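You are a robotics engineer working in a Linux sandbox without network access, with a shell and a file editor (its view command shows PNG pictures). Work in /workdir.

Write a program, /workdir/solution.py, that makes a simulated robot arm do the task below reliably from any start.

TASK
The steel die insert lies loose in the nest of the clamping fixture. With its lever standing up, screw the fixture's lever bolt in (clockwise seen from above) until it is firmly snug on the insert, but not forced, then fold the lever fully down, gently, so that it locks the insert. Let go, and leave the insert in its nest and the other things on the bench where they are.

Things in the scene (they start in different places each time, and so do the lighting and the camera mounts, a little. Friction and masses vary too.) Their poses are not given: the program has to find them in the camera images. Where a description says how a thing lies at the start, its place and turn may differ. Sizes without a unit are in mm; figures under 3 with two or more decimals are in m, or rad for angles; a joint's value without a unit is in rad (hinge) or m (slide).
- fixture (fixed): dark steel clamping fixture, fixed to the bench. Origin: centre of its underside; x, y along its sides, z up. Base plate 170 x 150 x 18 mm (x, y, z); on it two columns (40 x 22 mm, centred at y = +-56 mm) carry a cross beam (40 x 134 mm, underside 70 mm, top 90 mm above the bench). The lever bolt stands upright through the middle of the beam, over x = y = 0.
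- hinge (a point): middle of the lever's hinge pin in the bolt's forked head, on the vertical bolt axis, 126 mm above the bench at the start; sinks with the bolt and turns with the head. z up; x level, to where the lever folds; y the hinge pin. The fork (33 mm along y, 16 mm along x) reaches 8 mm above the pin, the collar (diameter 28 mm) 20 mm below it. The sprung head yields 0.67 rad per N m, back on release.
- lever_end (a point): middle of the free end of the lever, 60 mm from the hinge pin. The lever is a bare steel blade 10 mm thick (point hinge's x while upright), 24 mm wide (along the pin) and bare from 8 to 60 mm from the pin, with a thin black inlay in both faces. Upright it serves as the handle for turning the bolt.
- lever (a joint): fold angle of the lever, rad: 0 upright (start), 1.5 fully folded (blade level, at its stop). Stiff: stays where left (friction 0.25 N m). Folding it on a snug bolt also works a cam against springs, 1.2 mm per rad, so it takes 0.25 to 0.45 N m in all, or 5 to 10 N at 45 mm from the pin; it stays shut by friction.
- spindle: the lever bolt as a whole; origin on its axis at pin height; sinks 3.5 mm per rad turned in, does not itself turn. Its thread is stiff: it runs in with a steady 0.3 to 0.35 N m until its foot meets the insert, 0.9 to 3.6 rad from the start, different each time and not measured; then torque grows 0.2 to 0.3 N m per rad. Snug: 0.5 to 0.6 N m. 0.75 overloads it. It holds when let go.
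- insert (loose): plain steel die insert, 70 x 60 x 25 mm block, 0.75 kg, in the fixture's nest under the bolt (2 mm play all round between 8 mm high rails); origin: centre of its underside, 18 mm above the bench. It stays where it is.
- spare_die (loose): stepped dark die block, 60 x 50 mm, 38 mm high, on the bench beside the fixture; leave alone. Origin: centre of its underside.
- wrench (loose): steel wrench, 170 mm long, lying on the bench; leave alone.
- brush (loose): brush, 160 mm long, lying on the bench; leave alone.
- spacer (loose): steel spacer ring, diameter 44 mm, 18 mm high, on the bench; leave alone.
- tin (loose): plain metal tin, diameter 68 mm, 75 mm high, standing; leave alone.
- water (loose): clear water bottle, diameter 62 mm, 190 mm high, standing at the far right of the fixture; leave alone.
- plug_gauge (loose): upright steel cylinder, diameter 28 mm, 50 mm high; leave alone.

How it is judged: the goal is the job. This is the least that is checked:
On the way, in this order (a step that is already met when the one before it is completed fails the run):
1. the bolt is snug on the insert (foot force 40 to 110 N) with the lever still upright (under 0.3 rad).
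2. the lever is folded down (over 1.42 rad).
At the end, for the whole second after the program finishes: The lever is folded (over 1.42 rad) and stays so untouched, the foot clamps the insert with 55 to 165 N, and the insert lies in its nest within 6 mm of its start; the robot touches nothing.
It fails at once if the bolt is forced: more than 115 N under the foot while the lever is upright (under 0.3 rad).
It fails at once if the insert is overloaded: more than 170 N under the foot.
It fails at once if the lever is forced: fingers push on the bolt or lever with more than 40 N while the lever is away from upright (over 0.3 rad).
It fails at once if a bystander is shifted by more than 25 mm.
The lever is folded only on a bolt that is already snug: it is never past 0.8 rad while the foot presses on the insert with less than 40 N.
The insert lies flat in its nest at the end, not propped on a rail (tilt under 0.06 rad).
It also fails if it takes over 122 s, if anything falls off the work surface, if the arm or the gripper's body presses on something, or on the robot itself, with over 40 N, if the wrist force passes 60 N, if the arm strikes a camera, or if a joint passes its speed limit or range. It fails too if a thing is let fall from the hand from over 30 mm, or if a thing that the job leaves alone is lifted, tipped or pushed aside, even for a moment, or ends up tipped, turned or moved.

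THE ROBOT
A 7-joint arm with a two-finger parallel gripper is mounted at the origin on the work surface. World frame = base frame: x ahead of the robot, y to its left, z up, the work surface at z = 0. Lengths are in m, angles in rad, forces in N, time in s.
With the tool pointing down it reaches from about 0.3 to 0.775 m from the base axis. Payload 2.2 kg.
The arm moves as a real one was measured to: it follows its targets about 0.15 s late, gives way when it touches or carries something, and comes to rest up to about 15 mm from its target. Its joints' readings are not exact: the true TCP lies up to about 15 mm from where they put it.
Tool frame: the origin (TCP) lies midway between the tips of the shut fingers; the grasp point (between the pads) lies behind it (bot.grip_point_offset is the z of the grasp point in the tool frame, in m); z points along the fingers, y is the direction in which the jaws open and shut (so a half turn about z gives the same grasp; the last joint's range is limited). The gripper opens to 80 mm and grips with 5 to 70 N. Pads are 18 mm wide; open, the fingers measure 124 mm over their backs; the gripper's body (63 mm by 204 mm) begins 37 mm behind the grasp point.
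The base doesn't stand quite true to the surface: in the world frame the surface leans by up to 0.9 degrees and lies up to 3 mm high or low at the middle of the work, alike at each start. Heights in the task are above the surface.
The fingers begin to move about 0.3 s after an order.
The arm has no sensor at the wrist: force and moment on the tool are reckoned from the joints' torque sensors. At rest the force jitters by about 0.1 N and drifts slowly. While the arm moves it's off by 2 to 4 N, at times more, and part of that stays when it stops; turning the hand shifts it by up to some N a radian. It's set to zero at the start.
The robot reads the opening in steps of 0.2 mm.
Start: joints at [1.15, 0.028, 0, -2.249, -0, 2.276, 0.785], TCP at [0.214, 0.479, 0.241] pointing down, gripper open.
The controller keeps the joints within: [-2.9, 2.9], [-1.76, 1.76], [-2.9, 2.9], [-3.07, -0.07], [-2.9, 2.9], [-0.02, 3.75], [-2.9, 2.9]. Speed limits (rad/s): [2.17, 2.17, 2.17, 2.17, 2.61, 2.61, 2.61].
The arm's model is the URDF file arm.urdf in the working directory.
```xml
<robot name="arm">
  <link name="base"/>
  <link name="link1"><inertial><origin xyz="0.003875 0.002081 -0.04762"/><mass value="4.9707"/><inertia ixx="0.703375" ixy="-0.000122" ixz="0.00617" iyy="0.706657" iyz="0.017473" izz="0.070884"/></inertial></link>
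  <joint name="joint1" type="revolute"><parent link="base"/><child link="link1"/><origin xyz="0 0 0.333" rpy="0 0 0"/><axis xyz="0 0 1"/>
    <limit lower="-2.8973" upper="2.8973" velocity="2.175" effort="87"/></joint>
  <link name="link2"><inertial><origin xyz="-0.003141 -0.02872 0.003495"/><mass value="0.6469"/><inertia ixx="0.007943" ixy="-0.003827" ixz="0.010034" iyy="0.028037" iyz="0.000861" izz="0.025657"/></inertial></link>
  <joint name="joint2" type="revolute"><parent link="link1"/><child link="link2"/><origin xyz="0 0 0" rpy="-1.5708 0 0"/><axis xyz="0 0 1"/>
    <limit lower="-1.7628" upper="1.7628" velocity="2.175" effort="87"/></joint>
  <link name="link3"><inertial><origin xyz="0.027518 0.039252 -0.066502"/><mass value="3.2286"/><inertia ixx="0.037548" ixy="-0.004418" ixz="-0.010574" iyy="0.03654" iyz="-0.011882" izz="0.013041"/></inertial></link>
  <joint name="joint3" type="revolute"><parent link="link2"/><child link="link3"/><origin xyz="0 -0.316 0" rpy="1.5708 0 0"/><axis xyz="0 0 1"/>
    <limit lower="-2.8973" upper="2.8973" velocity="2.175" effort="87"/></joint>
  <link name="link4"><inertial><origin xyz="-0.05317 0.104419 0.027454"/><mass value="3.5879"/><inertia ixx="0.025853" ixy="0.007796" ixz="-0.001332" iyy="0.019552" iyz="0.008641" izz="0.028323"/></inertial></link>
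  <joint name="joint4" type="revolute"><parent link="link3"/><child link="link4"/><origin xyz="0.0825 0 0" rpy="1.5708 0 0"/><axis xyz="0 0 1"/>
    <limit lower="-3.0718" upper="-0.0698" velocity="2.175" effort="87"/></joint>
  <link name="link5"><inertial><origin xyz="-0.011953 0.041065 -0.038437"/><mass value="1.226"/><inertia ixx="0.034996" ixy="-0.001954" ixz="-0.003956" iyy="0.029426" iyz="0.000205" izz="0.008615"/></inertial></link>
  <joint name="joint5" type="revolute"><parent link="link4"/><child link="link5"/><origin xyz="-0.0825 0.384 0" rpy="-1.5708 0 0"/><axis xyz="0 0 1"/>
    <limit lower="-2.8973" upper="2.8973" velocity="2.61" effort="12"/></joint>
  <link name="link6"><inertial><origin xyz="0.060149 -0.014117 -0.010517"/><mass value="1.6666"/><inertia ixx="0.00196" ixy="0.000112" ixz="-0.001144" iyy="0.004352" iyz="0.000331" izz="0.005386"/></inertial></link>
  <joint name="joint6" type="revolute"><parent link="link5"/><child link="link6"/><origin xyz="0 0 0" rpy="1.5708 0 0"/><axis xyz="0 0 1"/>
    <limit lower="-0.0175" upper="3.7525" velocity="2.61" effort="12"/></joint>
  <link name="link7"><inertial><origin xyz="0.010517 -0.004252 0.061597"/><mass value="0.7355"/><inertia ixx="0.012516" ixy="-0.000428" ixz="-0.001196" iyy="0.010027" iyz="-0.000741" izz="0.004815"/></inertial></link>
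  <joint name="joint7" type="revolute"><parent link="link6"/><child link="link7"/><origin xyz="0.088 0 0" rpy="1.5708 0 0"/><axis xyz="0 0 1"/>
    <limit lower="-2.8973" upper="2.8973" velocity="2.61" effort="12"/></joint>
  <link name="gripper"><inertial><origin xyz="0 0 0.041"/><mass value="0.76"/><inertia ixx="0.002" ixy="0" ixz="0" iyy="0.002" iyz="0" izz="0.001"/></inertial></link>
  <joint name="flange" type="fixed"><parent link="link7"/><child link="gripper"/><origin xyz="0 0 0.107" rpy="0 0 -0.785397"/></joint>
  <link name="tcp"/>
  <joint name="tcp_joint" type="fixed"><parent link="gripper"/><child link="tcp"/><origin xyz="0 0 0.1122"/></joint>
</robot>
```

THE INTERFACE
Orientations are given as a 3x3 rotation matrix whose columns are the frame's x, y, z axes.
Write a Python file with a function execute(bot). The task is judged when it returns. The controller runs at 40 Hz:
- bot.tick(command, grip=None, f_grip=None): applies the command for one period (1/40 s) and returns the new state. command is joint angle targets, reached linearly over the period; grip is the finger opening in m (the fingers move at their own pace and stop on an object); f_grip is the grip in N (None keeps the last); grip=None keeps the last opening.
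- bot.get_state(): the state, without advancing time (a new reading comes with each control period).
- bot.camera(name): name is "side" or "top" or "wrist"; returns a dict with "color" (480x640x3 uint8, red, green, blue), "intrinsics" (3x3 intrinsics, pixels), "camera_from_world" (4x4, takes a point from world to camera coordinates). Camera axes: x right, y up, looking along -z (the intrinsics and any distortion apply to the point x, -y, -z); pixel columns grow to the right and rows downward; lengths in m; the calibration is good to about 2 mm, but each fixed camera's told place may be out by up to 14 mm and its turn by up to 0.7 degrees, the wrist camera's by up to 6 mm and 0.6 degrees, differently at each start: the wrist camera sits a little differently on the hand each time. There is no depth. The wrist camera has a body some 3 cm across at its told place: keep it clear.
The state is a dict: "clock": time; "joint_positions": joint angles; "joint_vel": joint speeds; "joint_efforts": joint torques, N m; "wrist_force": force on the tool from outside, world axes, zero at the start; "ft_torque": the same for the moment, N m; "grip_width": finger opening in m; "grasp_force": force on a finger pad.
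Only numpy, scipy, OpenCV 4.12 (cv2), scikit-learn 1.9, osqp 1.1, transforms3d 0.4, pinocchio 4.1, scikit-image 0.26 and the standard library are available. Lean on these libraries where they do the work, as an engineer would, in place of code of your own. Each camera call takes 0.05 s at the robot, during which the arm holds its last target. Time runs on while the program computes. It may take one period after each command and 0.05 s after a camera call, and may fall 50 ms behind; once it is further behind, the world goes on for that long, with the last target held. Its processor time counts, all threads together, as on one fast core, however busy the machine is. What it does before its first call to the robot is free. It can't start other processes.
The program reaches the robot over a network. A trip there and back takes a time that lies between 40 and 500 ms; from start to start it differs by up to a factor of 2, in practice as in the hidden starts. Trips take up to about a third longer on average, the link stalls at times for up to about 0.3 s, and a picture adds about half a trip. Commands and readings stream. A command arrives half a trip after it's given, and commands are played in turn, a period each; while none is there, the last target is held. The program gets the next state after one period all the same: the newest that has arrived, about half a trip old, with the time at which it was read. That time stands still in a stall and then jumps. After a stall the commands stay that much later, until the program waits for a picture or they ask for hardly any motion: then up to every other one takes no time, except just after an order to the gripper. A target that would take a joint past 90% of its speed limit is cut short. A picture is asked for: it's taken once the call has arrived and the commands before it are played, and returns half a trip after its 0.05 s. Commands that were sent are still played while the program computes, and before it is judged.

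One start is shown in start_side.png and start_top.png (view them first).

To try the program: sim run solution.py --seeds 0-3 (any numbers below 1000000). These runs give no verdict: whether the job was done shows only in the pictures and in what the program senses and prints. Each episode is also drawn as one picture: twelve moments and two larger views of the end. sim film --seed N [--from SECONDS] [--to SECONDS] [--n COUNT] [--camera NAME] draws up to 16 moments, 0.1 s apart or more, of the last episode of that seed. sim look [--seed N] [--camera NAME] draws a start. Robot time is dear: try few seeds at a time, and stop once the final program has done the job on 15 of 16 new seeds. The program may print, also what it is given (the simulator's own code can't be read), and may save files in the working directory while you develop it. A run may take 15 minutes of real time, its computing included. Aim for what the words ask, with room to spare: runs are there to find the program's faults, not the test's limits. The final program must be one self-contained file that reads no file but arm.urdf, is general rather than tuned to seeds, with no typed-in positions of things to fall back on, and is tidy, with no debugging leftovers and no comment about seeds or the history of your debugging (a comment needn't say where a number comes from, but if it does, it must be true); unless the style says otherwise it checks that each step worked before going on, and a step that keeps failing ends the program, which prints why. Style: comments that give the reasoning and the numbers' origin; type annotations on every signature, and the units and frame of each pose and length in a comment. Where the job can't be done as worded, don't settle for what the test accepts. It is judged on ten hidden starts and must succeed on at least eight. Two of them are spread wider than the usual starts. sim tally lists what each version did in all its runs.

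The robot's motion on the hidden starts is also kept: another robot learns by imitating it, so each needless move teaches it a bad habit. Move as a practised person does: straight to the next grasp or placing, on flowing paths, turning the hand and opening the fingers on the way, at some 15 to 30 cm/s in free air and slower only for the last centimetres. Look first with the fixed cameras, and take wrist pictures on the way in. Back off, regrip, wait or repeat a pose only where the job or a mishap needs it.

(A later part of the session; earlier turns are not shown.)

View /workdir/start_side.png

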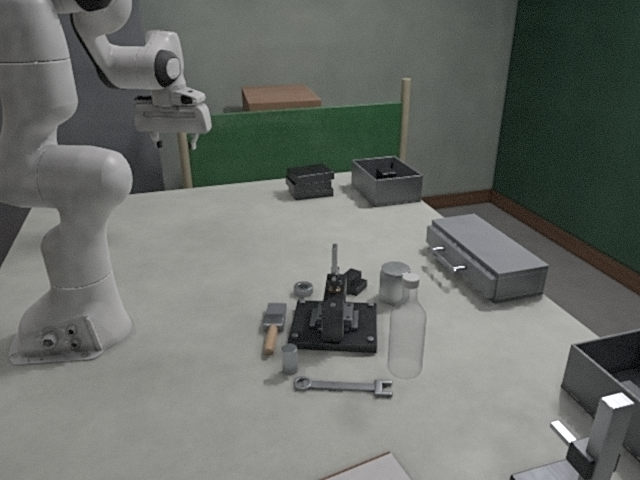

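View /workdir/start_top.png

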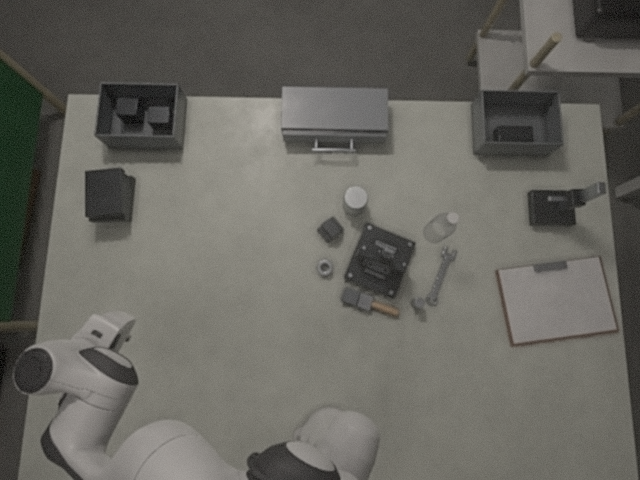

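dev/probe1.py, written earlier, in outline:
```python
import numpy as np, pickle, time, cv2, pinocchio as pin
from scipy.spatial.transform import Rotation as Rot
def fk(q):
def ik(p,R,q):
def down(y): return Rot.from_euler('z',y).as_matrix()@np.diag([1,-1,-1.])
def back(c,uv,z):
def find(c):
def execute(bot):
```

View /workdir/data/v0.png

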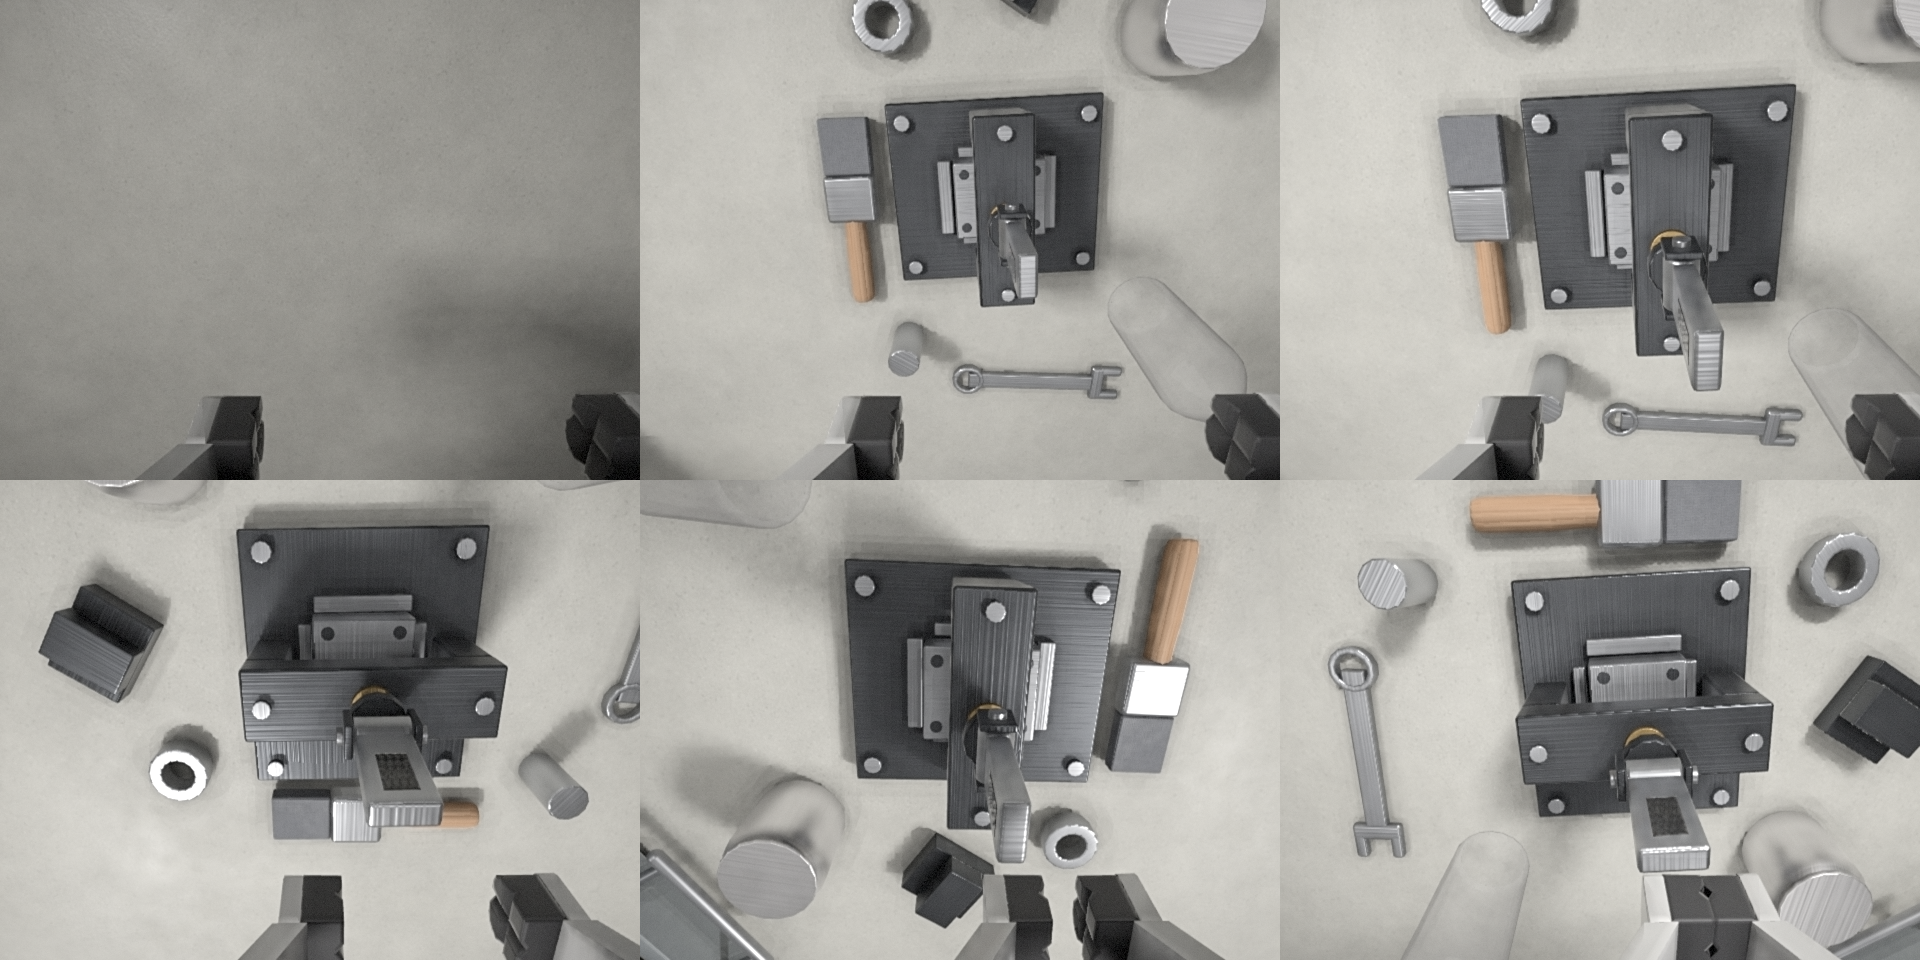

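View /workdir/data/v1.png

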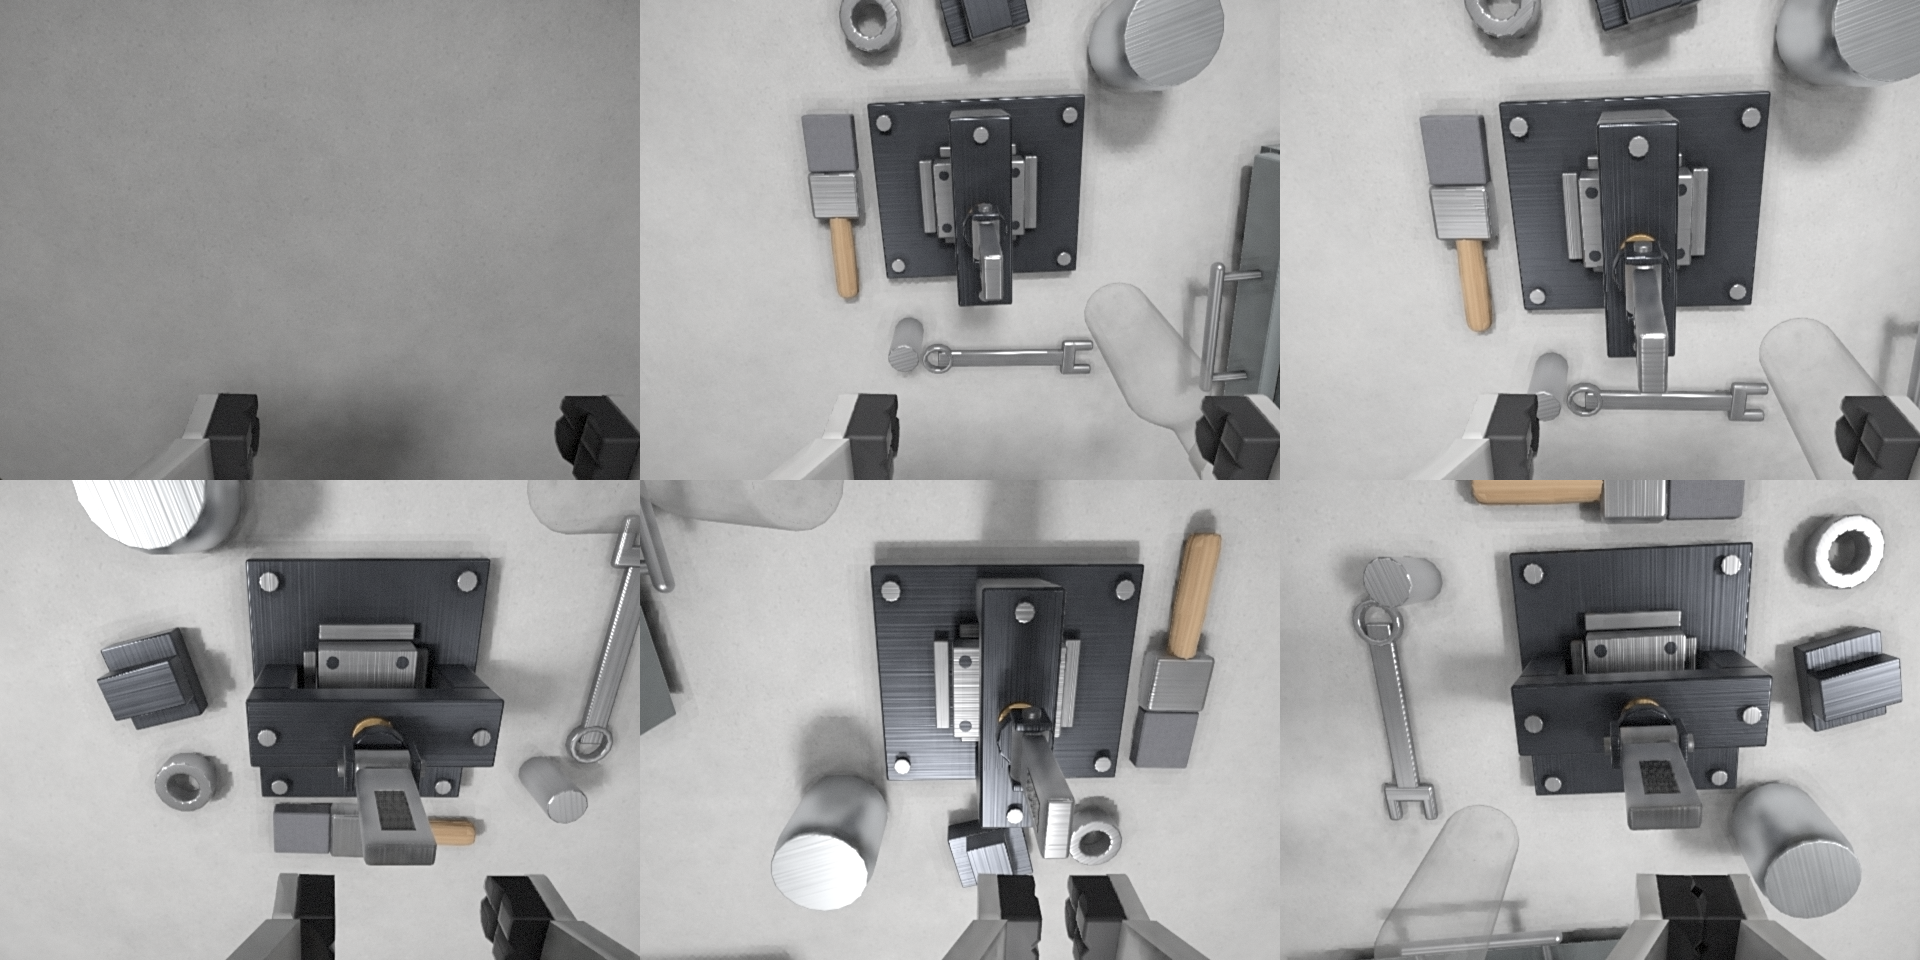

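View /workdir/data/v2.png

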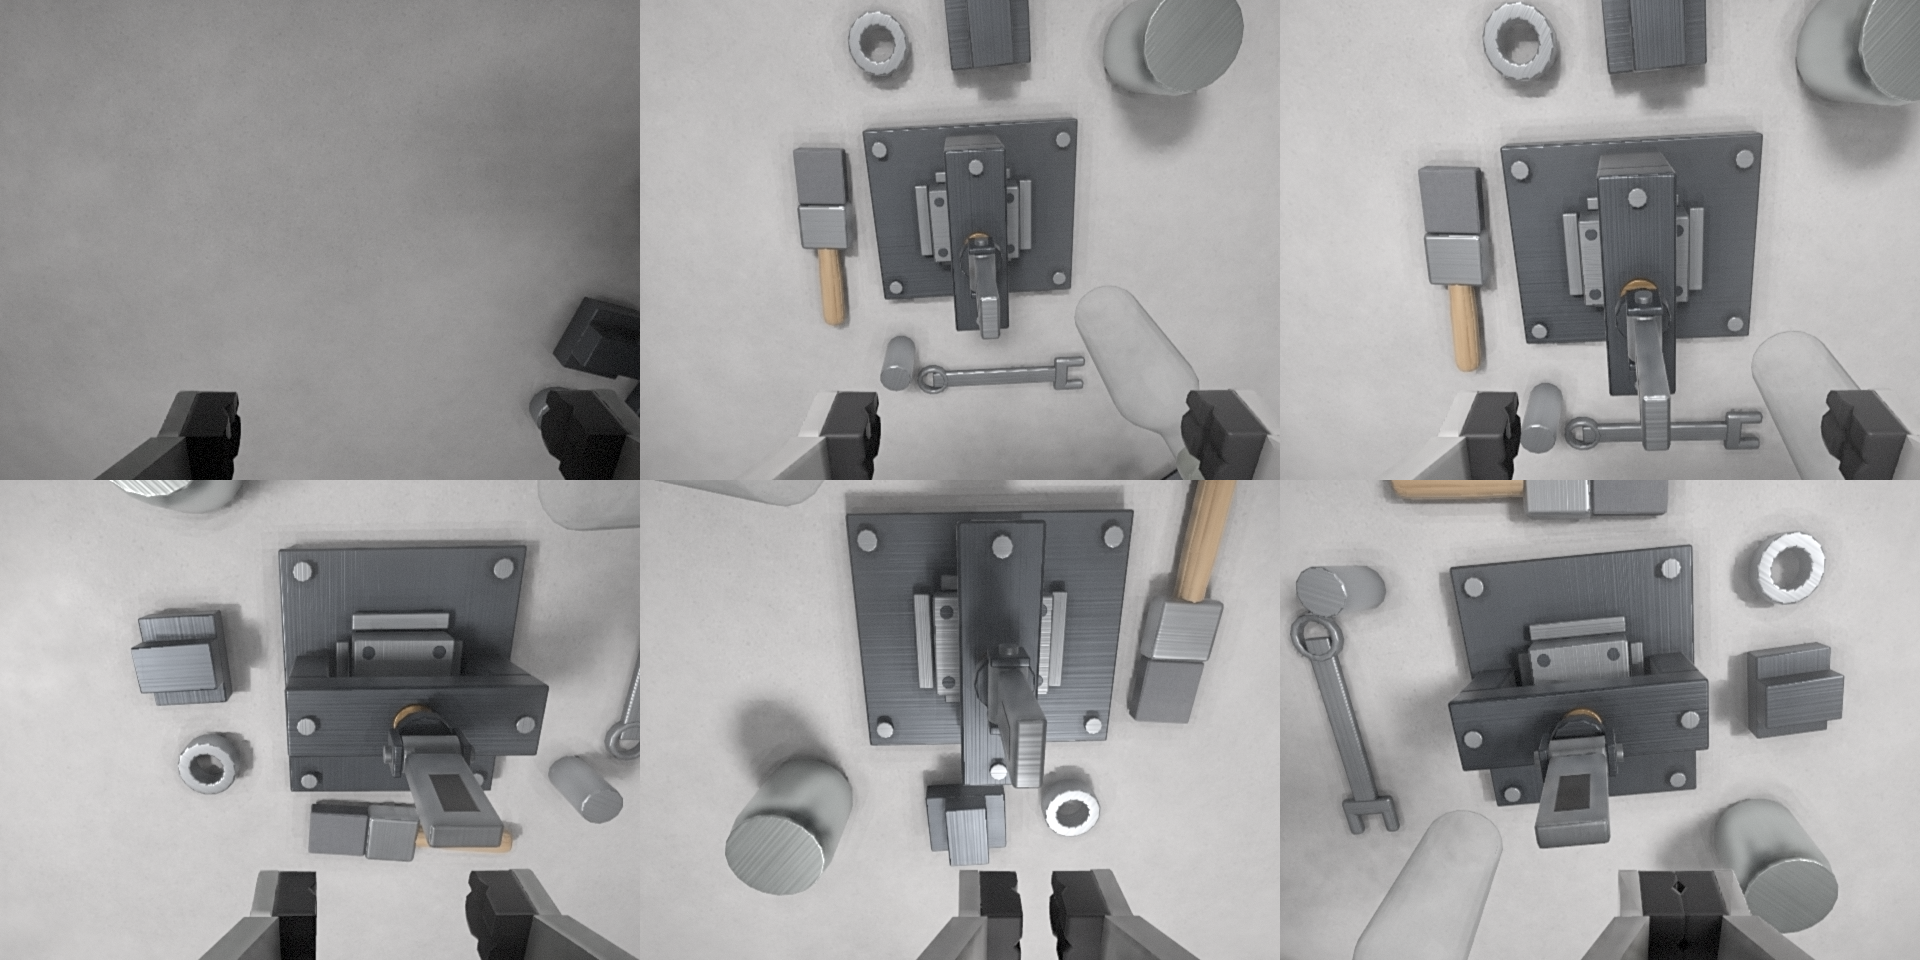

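```bash
cd /workdir; cat > dev/m2.py <<'E'
import pickle,glob,cv2,numpy as np
rows=[]
for k,f in enumerate(sorted(glob.glob('data/p1_*'))):
    d=pickle.load(open(f,'rb')); ims=[p[1]['color'][...,::-1] for p in d['pics'][4:]]
    cs=[[(405,290),(385,270),(365,280),(380,310)],[(365,300),(385,295),(395,285),(380,280)],[(365,340),(440,290),(370,225),(300,295)]][k]
    rows.append(np.hstack([cv2.resize((255*(i[y-85:y+85,x-65:x+65]/255.)**0.6).astype(np.uint8),None,fx=3.6,fy=3.6,interpolation=cv2.INTER_CUBIC) for i,(x,y) in zip(ims,cs)]))
cv2.imwrite('data/m.png',np.vstack(rows))
E
python dev/m2.py; python -c "import matplotlib" 
cat > dev/plot.py <<'E'
import cv2,numpy as np
COL=[(0,0,220),(0,150,0),(220,0,0),(0,150,200),(180,0,180),(150,150,0),(0,0,0)]
def plot(t,panels,fn,W=1500,H=210):
    out=[]
    for name,Y in panels:
        Y=np.asarray(Y).reshape(len(t),-1); im=np.full((H,W,3),255,np.uint8)
        lo,hi=np.nanmin(Y),np.nanmax(Y)+1e-9
        X=lambda t_:70+(t_-t[0])/(t[-1]-t[0])*(W-80); Yy=lambda y:H-18-(y-lo)/(hi-lo)*(H-28)
        st=10**np.floor(np.log10((hi-lo)/3)); st*=5 if (hi-lo)/st>18 else 2 if (hi-lo)/st>8 else 1
        for v in np.arange(np.ceil(lo/st)*st,hi,st):
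            cv2.line(im,(70,int(Yy(v))),(W,int(Yy(v))),(225,)*3); cv2.putText(im,'%.4g'%round(v,6),(2,int(Yy(v))+4),0,.45,(0,0,0))
        for v in np.arange(np.ceil(t[0]),t[-1]):
            cv2.line(im,(int(X(v)),0),(int(X(v)),H),(225,)*3); cv2.putText(im,'%d'%v,(int(X(v)),H-3),0,.4,(0,0,0))
        for j in range(Y.shape[1]): cv2.polylines(im,[np.c_[X(t),Yy(Y[:,j])].astype(np.int32)],False,COL[j%7],1,cv2.LINE_AA)
        cv2.putText(im,name,(80,14),0,.55,(0,0,0)); out.append(im)
    cv2.imwrite(fn,np.vstack(out))
E
cat > dev/a1.py <<'E'
import sys;sys.path.insert(0,'dev')
from probe1 import *;from plot import plot;import glob
for k,f in enumerate(sorted(glob.glob('data/p1_*'))):
    d=pickle.load(open(f,'rb'));L=d['log']
    g=lambda k:np.array([s[k] for _,s in L]);qc=np.array([q for q,_ in L]);q=g('joint_positions')
    e=np.array([fk(a)[:3,3]-fk(b)[:3,3] for a,b in zip(q,qc)])
    plot(g('clock'),[('q',q),('qerr',np.clip(q-qc,-.04,.04)),('perr',np.clip(e*1e3,-20,20)),('F',g('wrist_force')),('T',g('ft_torque')),('Tz,eff7',np.c_[g('ft_torque')[:,2],g('joint_efforts')[:,6]]),('w',g('grip_width'))],f'data/a{k}.png')
E
python dev/a1.py
```

View /workdir/data/m.png

View /workdir/data/a0.png

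View /workdir/data/a2.png

```text
Traceback (most recent call last):
  File "<string>", line 1, in <module>
    import matplotlib
ModuleNotFoundError: No module named 'matplotlib'
```

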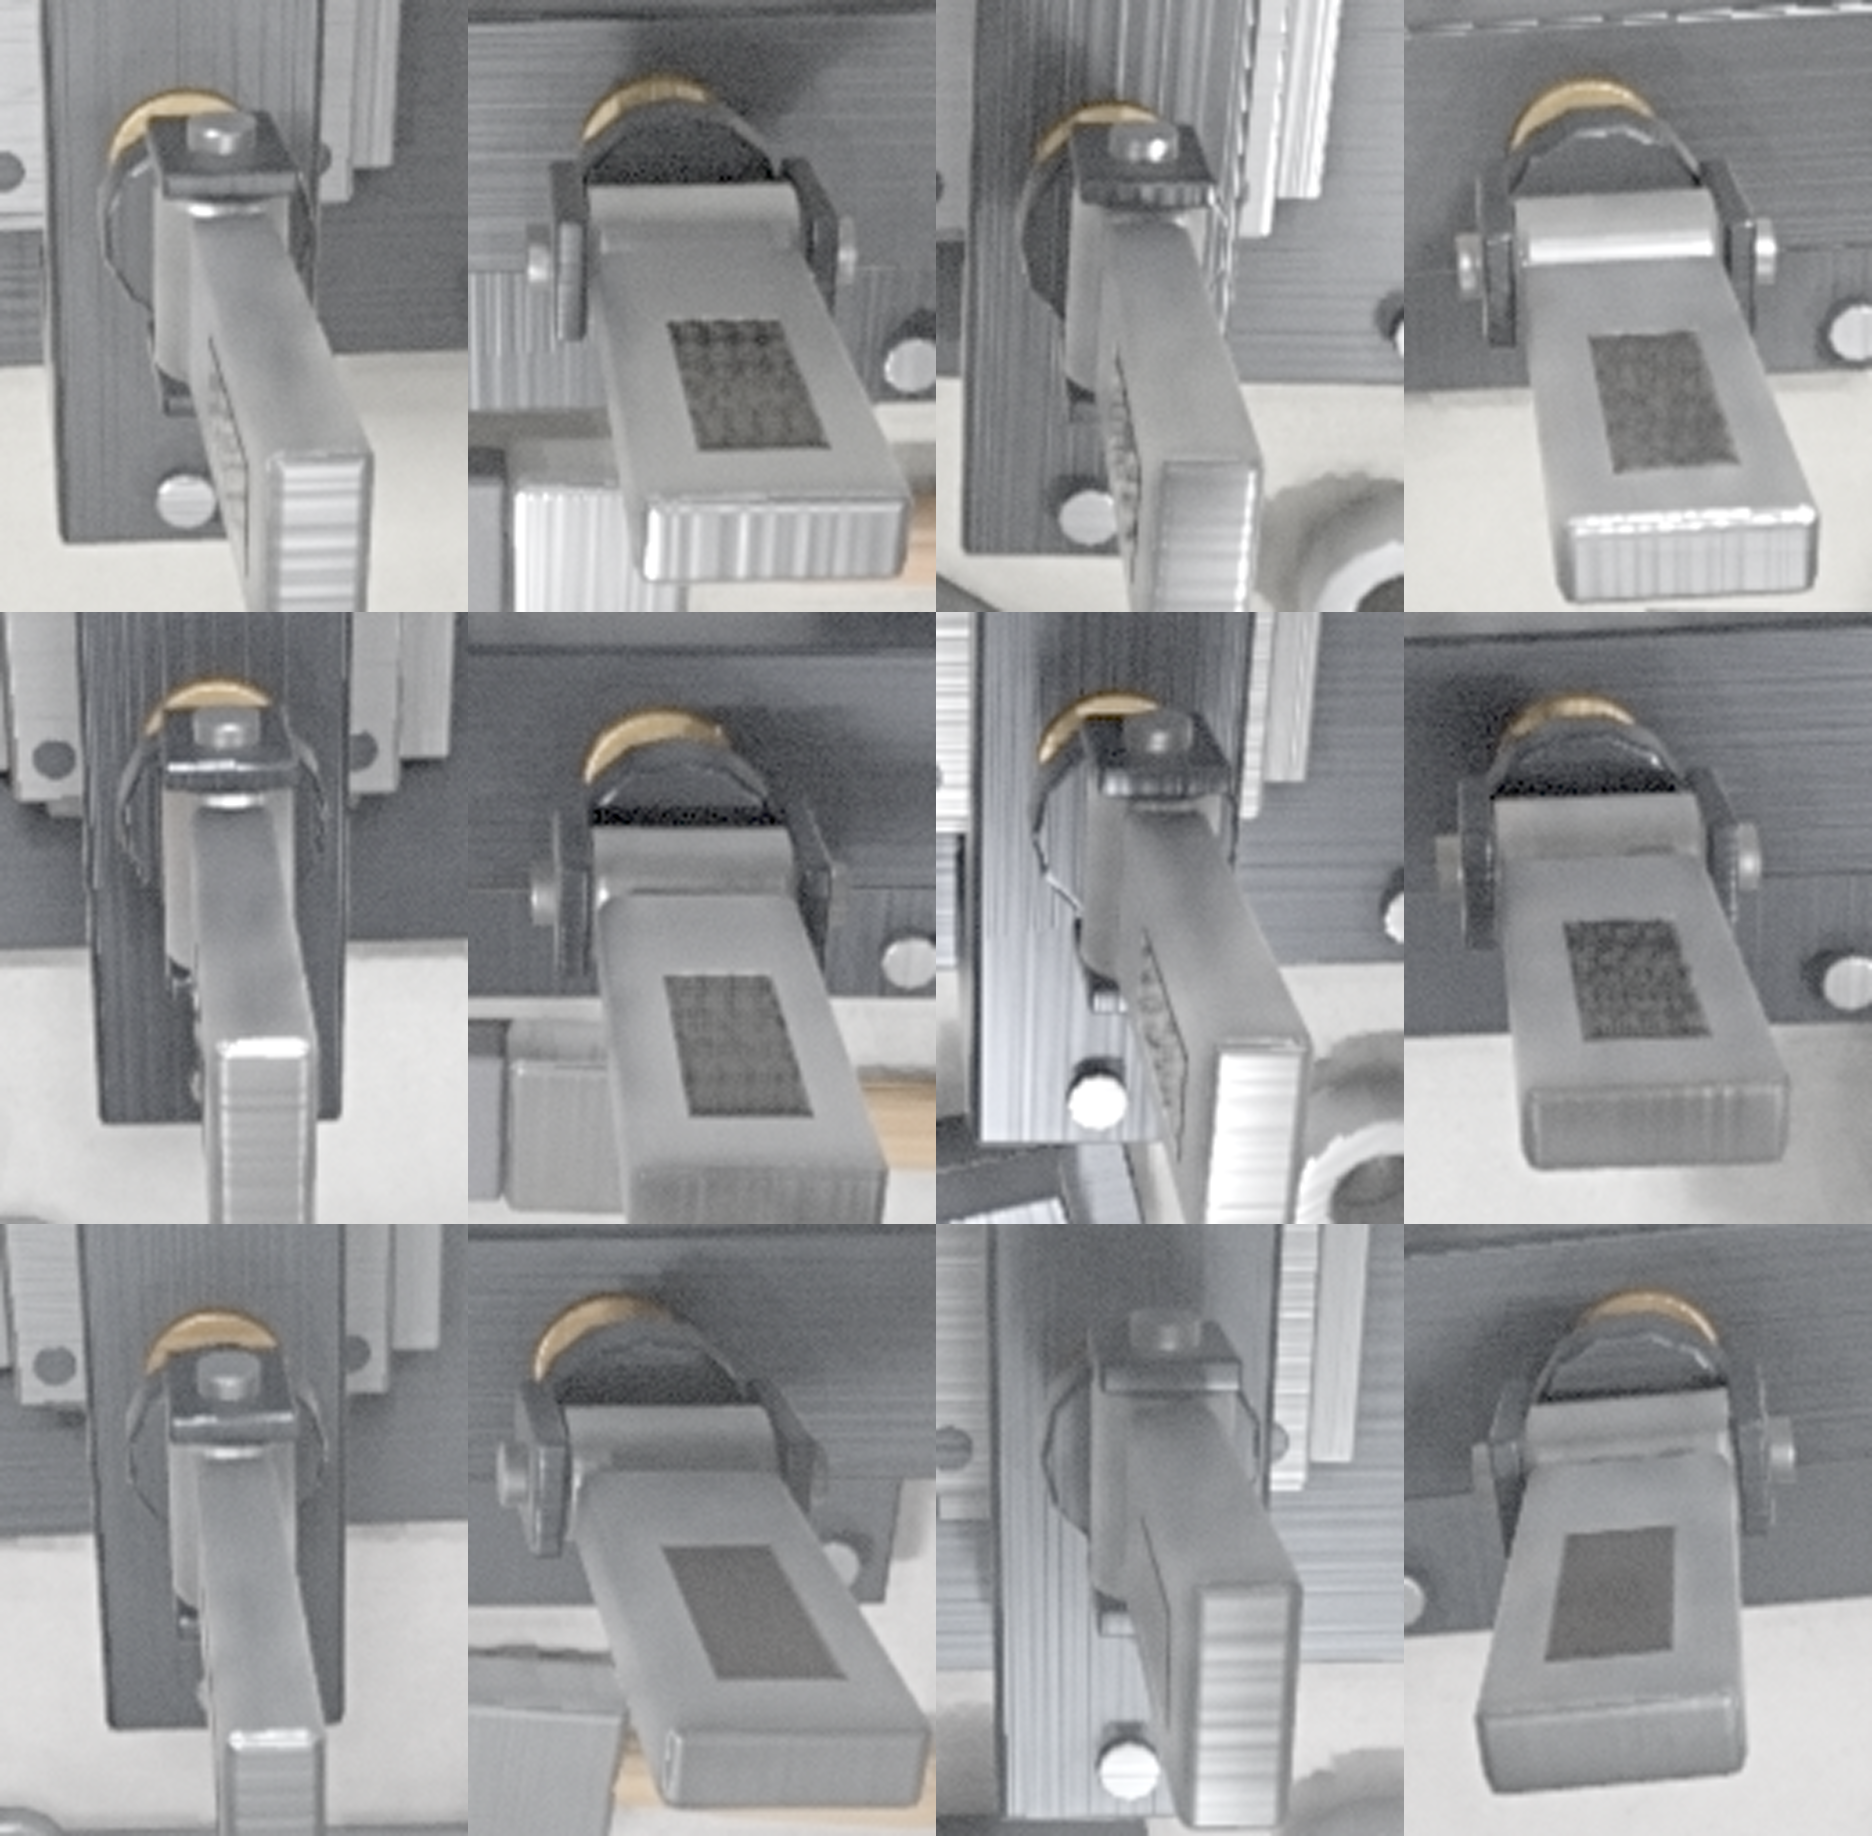

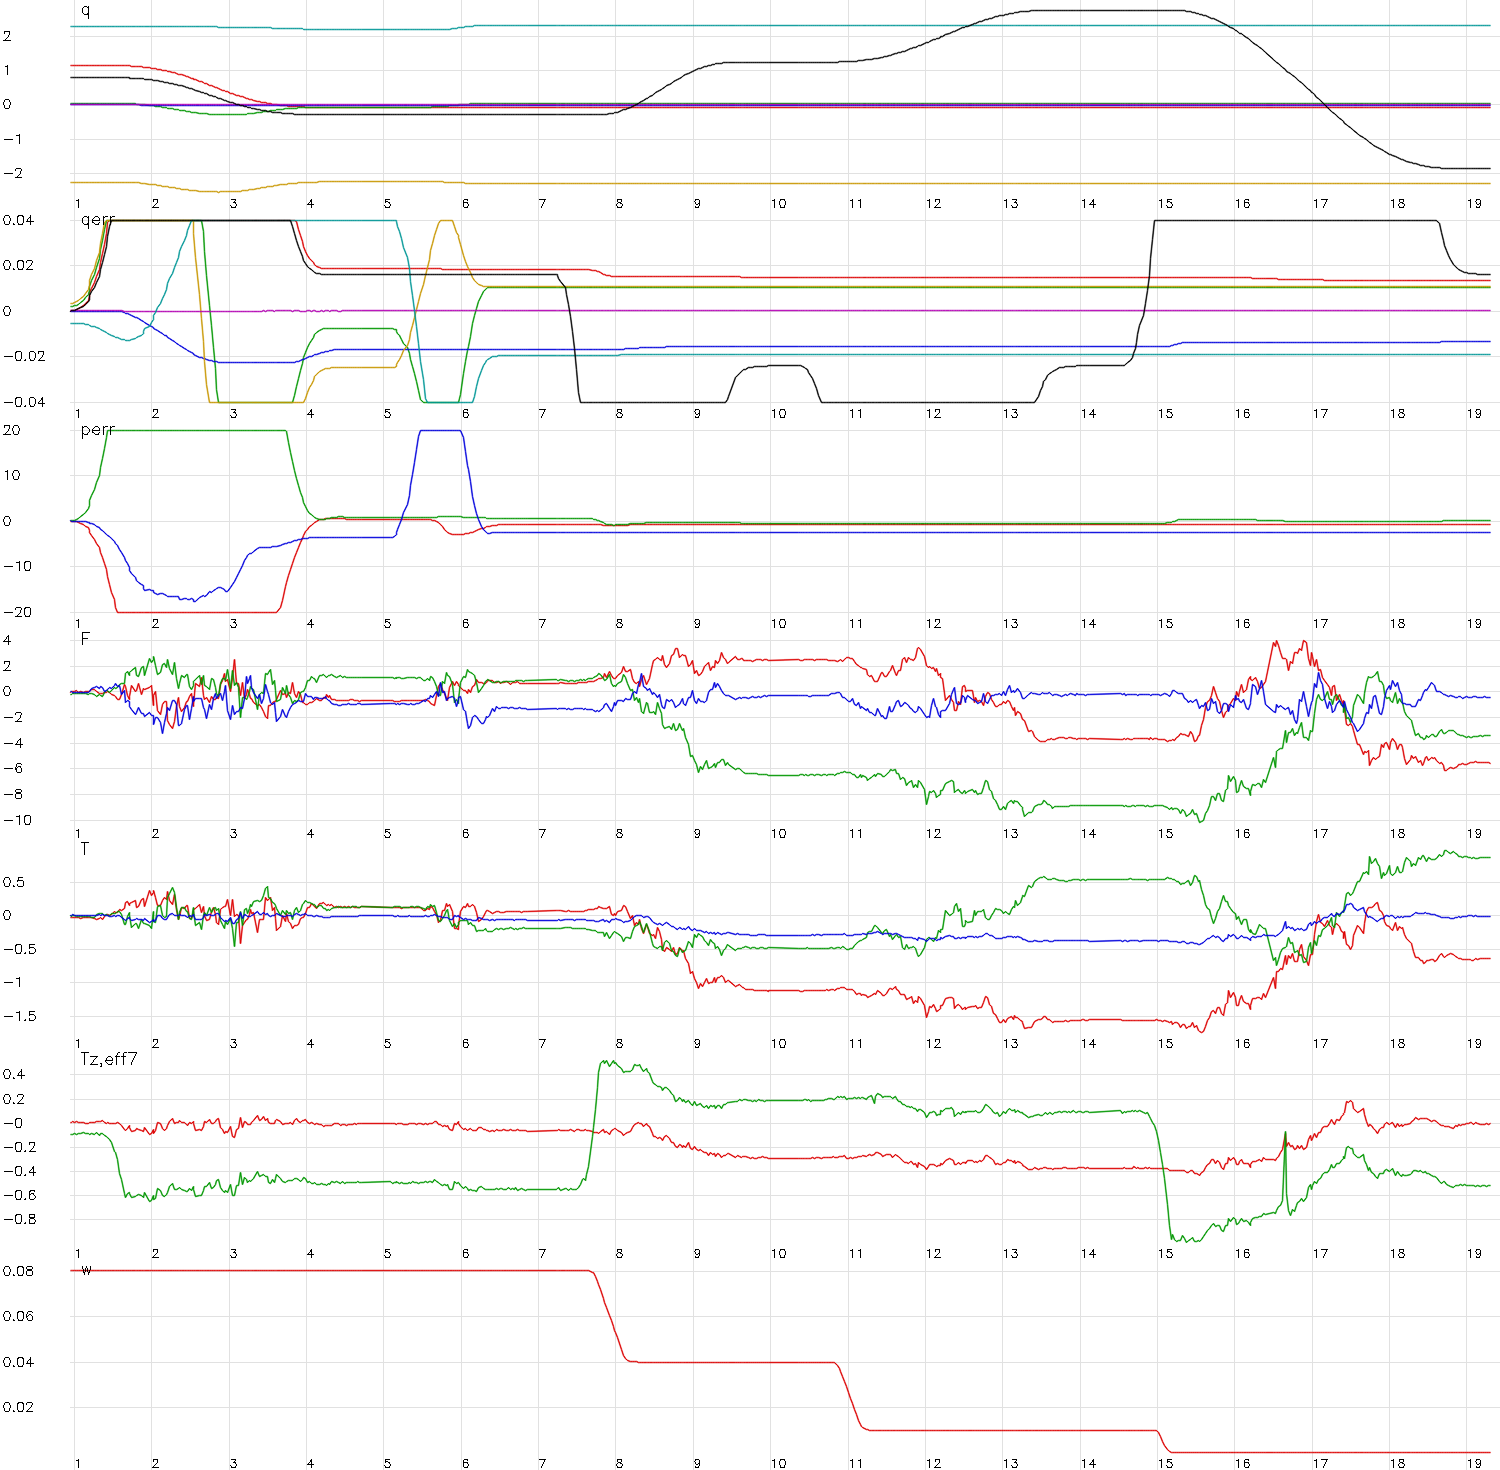

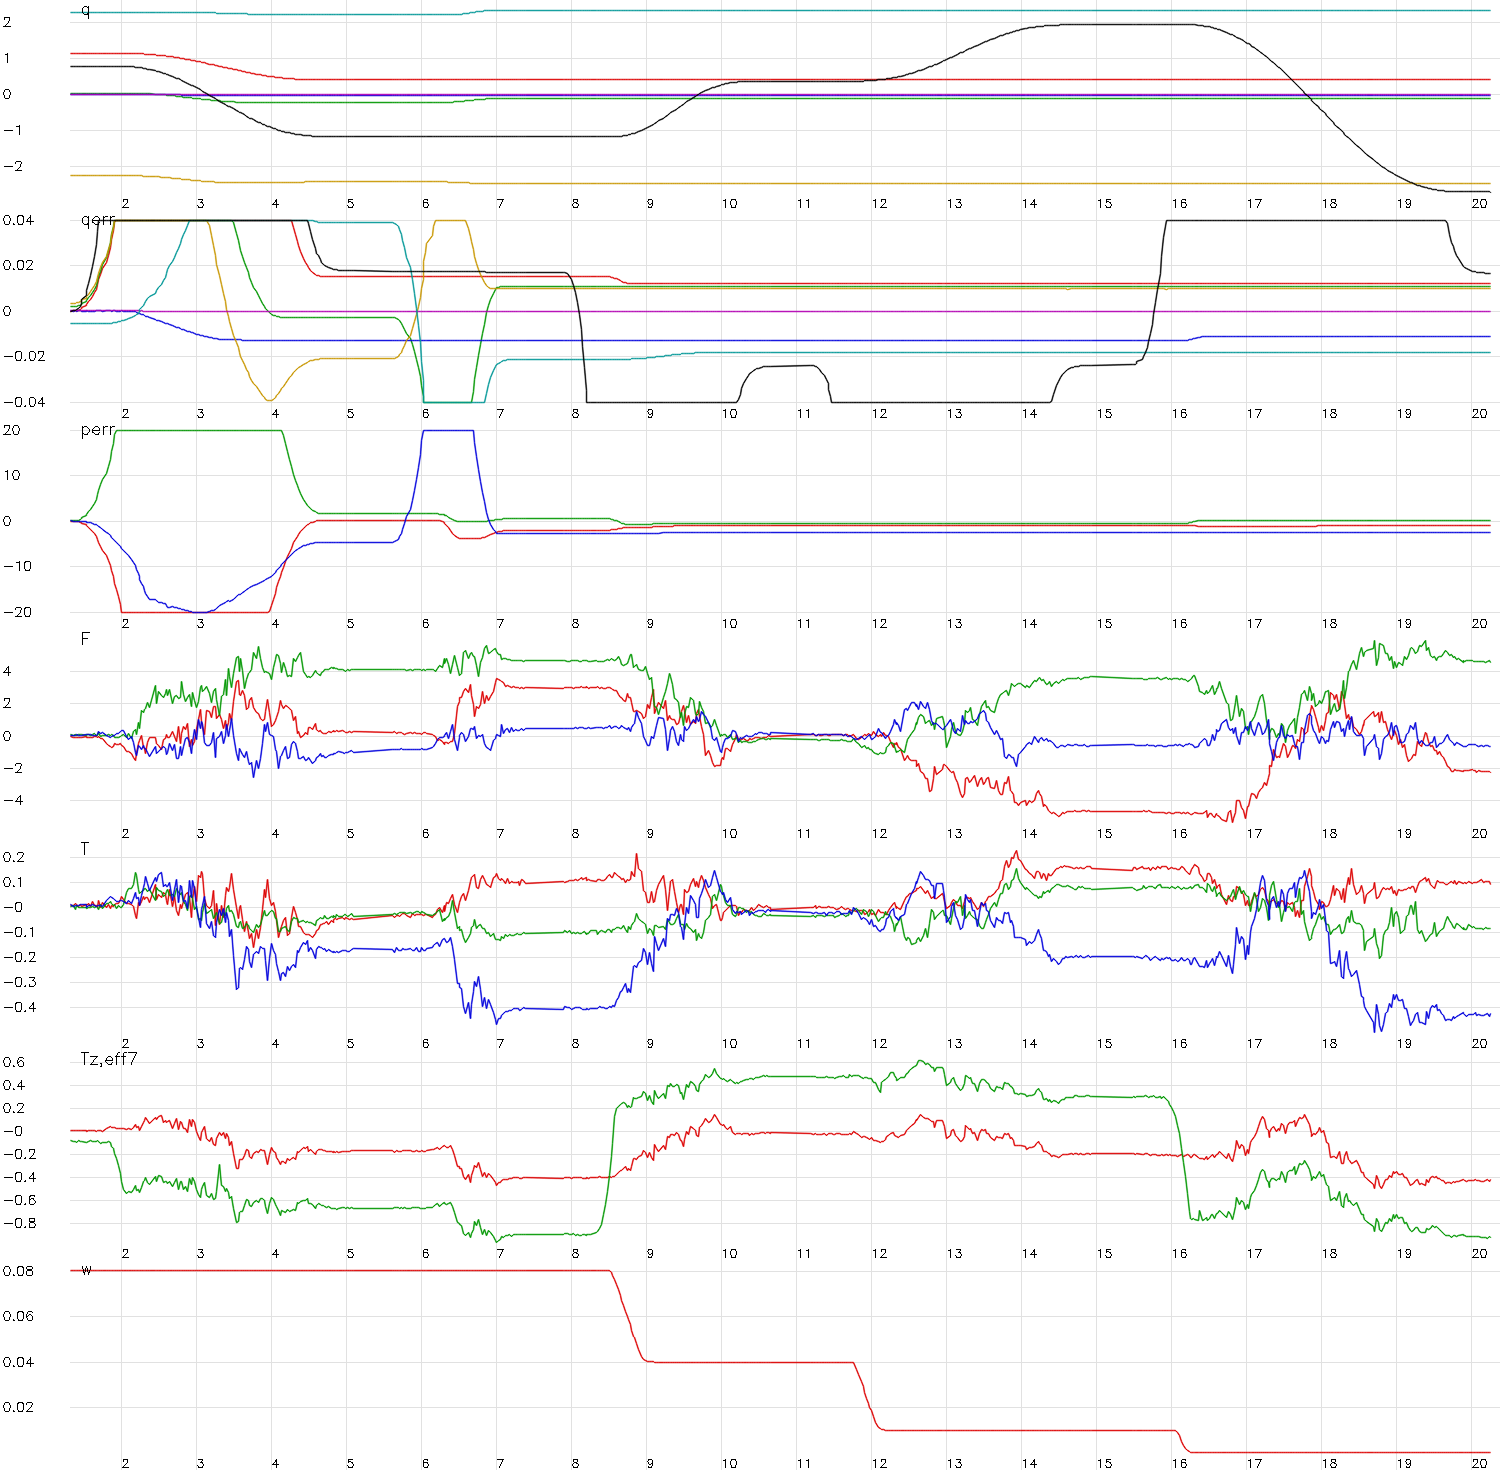

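```bash
cd /workdir; cat > dev/a2.py <<'E'
import sys;sys.path.insert(0,'dev')
from probe1 import *;from plot import plot;import glob
np.set_printoptions(precision=5,suppress=True,linewidth=200)
Kq=np.array([40,30,50,25,35,25,10.]);Kx=np.array([750]*3+[15]*3)
for k,f in enumerate(sorted(glob.glob('data/p1_*'))):
    d=pickle.load(open(f,'rb'));L=d['log']
    g=lambda k:np.array([s[k] for _,s in L]);qc=np.array([q for q,_ in L]);q=g('joint_positions');t=g('clock');v=g('joint_vel')
    print(np.unique(np.round(np.diff(t),4),return_counts=True))
    for i in [151,223,335,487,len(t)-1]:
        J=pin.computeFrameJacobian(M,D,q[i],F,pin.LOCAL_WORLD_ALIGNED)
        print(i,qc[i]-q[i],(np.diag(Kq)+J.T@np.diag(Kx)@J)@(qc[i]-q[i]),g('joint_efforts')[i,6]-g('ft_torque')[i,2])
    print(q[-10:].std(0),v[-10:].std(0))
    if k==0:
        for i in range(540,600): print(i,round(t[i],4),np.r_[qc[i,6],q[i,6],v[i,6],(q[i+1,6]-q[i-1,6])/(t[i+1]-t[i-1]+1e-9),np.interp(-q[i,6]-.12*v[i,6]+0.016,-qc[488:648,6],np.arange(488,648))-t[i]*40])
    Fo=g('wrist_force');T=g('ft_torque')
    print(np.linalg.lstsq(Fo,T,rcond=None)[0],(T-Fo@np.linalg.lstsq(Fo,T,rcond=None)[0]).std(0))
E
python dev/a2.py
```

```text
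(array([0.    , 0.0083, 0.0084, 0.0166, 0.0167, 0.025 , 0.0333, 0.0334, 0.0416, 0.0417, 0.05  , 0.0583, 0.0584, 0.0917, 0.1   , 0.3666, 0.3667, 0.3833, 0.4083]), array([ 12,  27,  13,  30,  58, 425,  34,  22,  14,  22,  10,   4,   2,   1,   1,   1,   1,   1,   1]))
151 [-0.01854  0.00764  0.01699  0.02503 -0.      -0.04201 -0.01625] [-0.8654  -0.77029  0.73104  1.39785 -0.2289  -1.21485 -0.38289] -0.4902966153107073
223 [-0.01819 -0.01051  0.01699 -0.01081 -0.00001  0.01938 -0.01624] [-0.70163 -1.64995  0.87337  1.08479 -0.18153  1.07349 -0.38796] -0.4835258730649581
335 [-0.01478 -0.0105   0.01574 -0.01081 -0.00001  0.01898  0.02415] [-0.71052 -1.62538  0.67     1.04013  0.29034  1.04062  0.58945] 0.48280780270943124
487 [-0.01478 -0.01051  0.01575 -0.01081 -0.00001  0.01897  0.02409] [-0.70926 -1.62542  0.67131  1.03985  0.28979  1.04035  0.58785] 0.46784846695179316
679 [-0.0136  -0.0105   0.01335 -0.01081 -0.00002  0.01895 -0.01605] [-0.32567 -1.62306  0.88518  1.03735 -0.15664  1.03842 -0.39766] -0.5095078538963927
[0.      0.      0.      0.      0.      0.      0.00013] [0.00073 0.00063 0.00057 0.00085 0.00041 0.00082 0.00129]
540 15.825 [   1.82197    2.40365   -1.09694   -1.09615 -104.50635]
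541 15.85 [   1.7787     2.37572   -1.13553   -1.1375  -104.51168]
542 15.875 [   1.73463    2.34677   -1.17911   -1.17855 -104.49825]
543 15.9 [   1.6898     2.3168    -1.21981   -1.21937 -104.49438]
544 15.925 [   1.64422    2.2858    -1.26032   -1.25987 -104.49008]
545 15.95 [   1.59792    2.2538    -1.30021   -1.30739 -104.48666]
546 15.9833 [   1.55093    2.20958   -1.35256   -1.34706 -104.47981]
547 16.0083 [   1.50327    2.17527   -1.3904    -1.38427 -104.47955]
548 16.025 [   1.45497    2.15186   -1.41652   -1.42287 -104.4785 ]
549 16.05 [   1.40606    2.11594   -1.45334   -1.44834 -104.4784 ]
550 16.0667 [   1.35657    2.09146   -1.48172   -1.48236 -104.46658]
551 16.0833 [   1.30652    2.06657   -1.50573   -1.51426 -104.46331]
552 16.1083 [   1.25595    2.02847   -1.54323   -1.56011 -104.45717]
553 16.1583 [   1.20488    1.94957   -1.61406   -1.58894 -104.45102]
554 16.175 [   1.15335    1.92249   -1.6354    -1.64069 -104.45587]
555 16.2 [   1.10139    1.88115   -1.66919   -1.66081 -104.45249]
556 16.2083 [   1.04903    1.86718   -1.6813    -1.69414 -104.44618]
557 16.2333 [   0.9963     1.82473   -1.7127    -1.71726 -104.44618]
558 16.2667 [   0.94324    1.76689   -1.75687   -1.74883 -104.44009]
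559 16.2917 [   0.88987    1.7226    -1.78665   -1.78659 -104.43887]
560 16.3167 [   0.83623    1.67756   -1.81609   -1.81605 -104.43617]
561 16.3417 [   0.78236    1.6318    -1.84368   -1.85038 -104.43559]
562 16.375 [   0.72828    1.56969   -1.8817    -1.87772 -104.42688]
563 16.4 [   0.67403    1.52233   -1.90802   -1.89434 -104.42353]
564 16.4 [   0.61964    1.52233   -1.90802    0.      -104.42353]
565 16.4 [   0.56516    1.52233   -1.90802    0.      -104.42353]
566 16.4 [   0.5106     1.52233   -1.90802   -1.95555 -104.42353]
567 16.5 [   0.45601    1.32677   -2.00046   -1.96662 -104.41417]
568 16.525 [   0.40142    1.2765    -2.02071   -2.01584 -104.41179]
569 16.5417 [   0.34687    1.24271   -2.03366   -2.03512 -104.41116]
570 16.5667 [   0.29238    1.19164   -2.05273   -2.052   -104.407  ]
571 16.5917 [   0.238      1.14011   -2.07032   -2.06917 -104.40335]
572 16.6167 [   0.18375    1.08818   -2.08706   -1.98323 -104.39885]
573 16.65 [   0.12967    1.02449   -1.68968   -1.7638  -105.43384]
574 16.675 [   0.07579    0.98535   -1.51504   -1.5562  -106.09629]
575 16.7 [   0.02215    0.94668   -1.59157   -1.59656 -106.21108]
576 16.725 [  -0.03121    0.90552   -1.70301   -1.69997 -106.20519]
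577 16.75 [  -0.08428    0.86168   -1.80176   -1.79911 -106.1807 ]
578 16.775 [  -0.13701    0.81557   -1.88393   -1.88142 -106.15302]
579 16.8 [  -0.18937    0.76761   -1.95135   -1.93665 -106.12552]
580 16.8167 [  -0.24133    0.73481   -1.98624   -1.99096 -106.11581]
581 16.8417 [  -0.29286    0.68459   -2.0307    -2.02523 -106.09815]
582 16.8583 [  -0.34392    0.65056   -2.05542   -2.06114 -106.08427]
583 16.8833 [  -0.39449    0.59885   -2.08172   -2.08739 -106.0782 ]
584 16.925 [  -0.44454    0.51133   -2.1182    -2.10775 -106.05791]
585 16.95 [  -0.49404    0.45826   -2.12934   -2.12826 -106.05514]
586 16.975 [  -0.54295    0.40492   -2.13944   -2.13448 -106.0465 ]
587 16.9917 [  -0.59125    0.36925   -2.14296   -2.1409  -106.04484]
588 17.0 [  -0.63891    0.35139   -2.14348   -2.14642 -106.04424]
589 17.025 [  -0.6859     0.29777   -2.14659   -2.14648 -106.03782]
590 17.0583 [  -0.7322     0.22625   -2.14634   -2.14582 -106.02872]
591 17.0833 [  -0.77778    0.17267   -2.1423    -2.14101 -106.0262 ]
592 17.1083 [  -0.82261    0.1192    -2.137     -2.13548 -106.02204]
593 17.1333 [  -0.86667    0.0659    -2.13131   -2.12813 -106.01465]
594 17.1583 [  -0.90994    0.0128    -2.12024   -2.11423 -106.01559]
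595 17.2 [  -0.9524    -0.07512   -2.09988   -2.10268 -106.016  ]
596 17.225 [  -0.99401   -0.12745   -2.08745   -2.08643 -106.01083]
597 17.25 [  -1.03477   -0.17944   -2.07203   -2.07265 -106.00914]
598 17.2667 [  -1.07465   -0.21388   -2.06185   -2.05672 -106.00606]
599 17.2917 [  -1.11362   -0.26521   -2.04565   -2.04379 -106.00051]
[[ 0.00583 -0.16417 -0.01141]
 [ 0.17123  0.00523  0.03908]
 [ 0.04341  0.02951  0.0273 ]] [0.02411 0.03828 0.05644]
(array([0.    , 0.0083, 0.0084, 0.0166, 0.0167, 0.025 , 0.0333, 0.0334, 0.0416, 0.0417, 0.05  , 0.0583, 0.1166, 0.1666, 0.325 , 0.3334, 0.3417, 0.3666]), array([ 16,  19,  17,  19,  96, 368,  87,  12,   9,  16,  10,   4,   1,   1,   1,   1,   1,   1]))
151 [-0.01741  0.00989  0.01641  0.02852 -0.00003 -0.04209 -0.01673] [-0.75428 -0.87175  0.76358  1.54896 -0.15196 -1.15561 -0.39826] -0.5084200328310354
223 [-0.01706 -0.01049  0.01641 -0.01289 -0.00004  0.02088 -0.01641] [-0.58459 -1.77107  0.92318  0.97341 -0.10613  1.07428 -0.39083] -0.4977301431608477
335 [-0.01454 -0.01048  0.0155  -0.01289 -0.00005  0.02013  0.0238 ] [-0.61635 -1.72407  0.77147  0.89699  0.32874  1.01416  0.58959] 0.49192320214618546
487 [-0.01454 -0.01048  0.0155  -0.01289 -0.00004  0.02013  0.02371] [-0.61563 -1.72382  0.77206  0.89701  0.32799  1.01419  0.58758] 0.48876902147558665
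679 [-0.01359 -0.01048  0.01345 -0.01289 -0.00005  0.02009 -0.01645] [-0.30504 -1.72284  0.91388  0.89575 -0.09687  1.01175 -0.40105] -0.49806174000516645
[0.      0.      0.      0.      0.      0.      0.00013] [0.00141 0.00066 0.00082 0.00091 0.00094 0.00044 0.00145]
[[-0.01088  0.05445 -0.02219]
 [-0.03674  0.01432  0.01913]
 [-0.0283  -0.04852  0.00053]] [0.04181 0.04777 0.06073]
(array([0.    , 0.0083, 0.0084, 0.0166, 0.0167, 0.025 , 0.0333, 0.0334, 0.0416, 0.0417, 0.05  , 0.0583, 0.0584, 0.0666, 0.075 , 0.0833, 0.0834, 0.5   , 0.525 , 0.5333, 0.5417]), array([ 21,  23,  10,  24,  52, 449,  33,  15,   7,  18,   7,   5,   3,   1,   5,   1,   1,   1,   1,   1,   1]))
151 [-0.01519  0.00294  0.01284  0.02098  0.00002 -0.03874 -0.01763] [-0.86495 -1.16029  0.41694  1.56816 -0.29645 -1.07678 -0.40128] -0.5073290501980905
223 [-0.01519 -0.01066  0.01284 -0.00967  0.00001  0.02114 -0.01714] [-0.81696 -1.7261   0.44806  1.46975 -0.25445  1.30578 -0.39189] -0.4938745460769475
335 [-0.01226 -0.01066  0.01284 -0.00967  0.       0.01825  0.02424] [-0.81005 -1.5495   0.32689  1.14426  0.24533  1.06971  0.59852] 0.4931376697451405
487 [-0.01225 -0.01066  0.01284 -0.00968  0.00001  0.01824  0.0238 ] [-0.80262 -1.54877  0.33429  1.14268  0.24087  1.06855  0.58733] 0.4993582871770523
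679 [-0.01198 -0.01066  0.01135 -0.00968  0.00001  0.01815 -0.0166 ] [-0.39051 -1.54285  0.66215  1.1322  -0.2086   1.06137 -0.40441] -0.5064978243884823
[0.      0.      0.      0.      0.      0.      0.00024] [0.00067 0.00104 0.00074 0.00085 0.00043 0.00063 0.00284]
[[-0.01364 -0.01692 -0.0064 ]
 [ 0.01822 -0.01255 -0.06164]
 [ 0.04155 -0.03505 -0.01842]] [0.05089 0.03946 0.10239]
```

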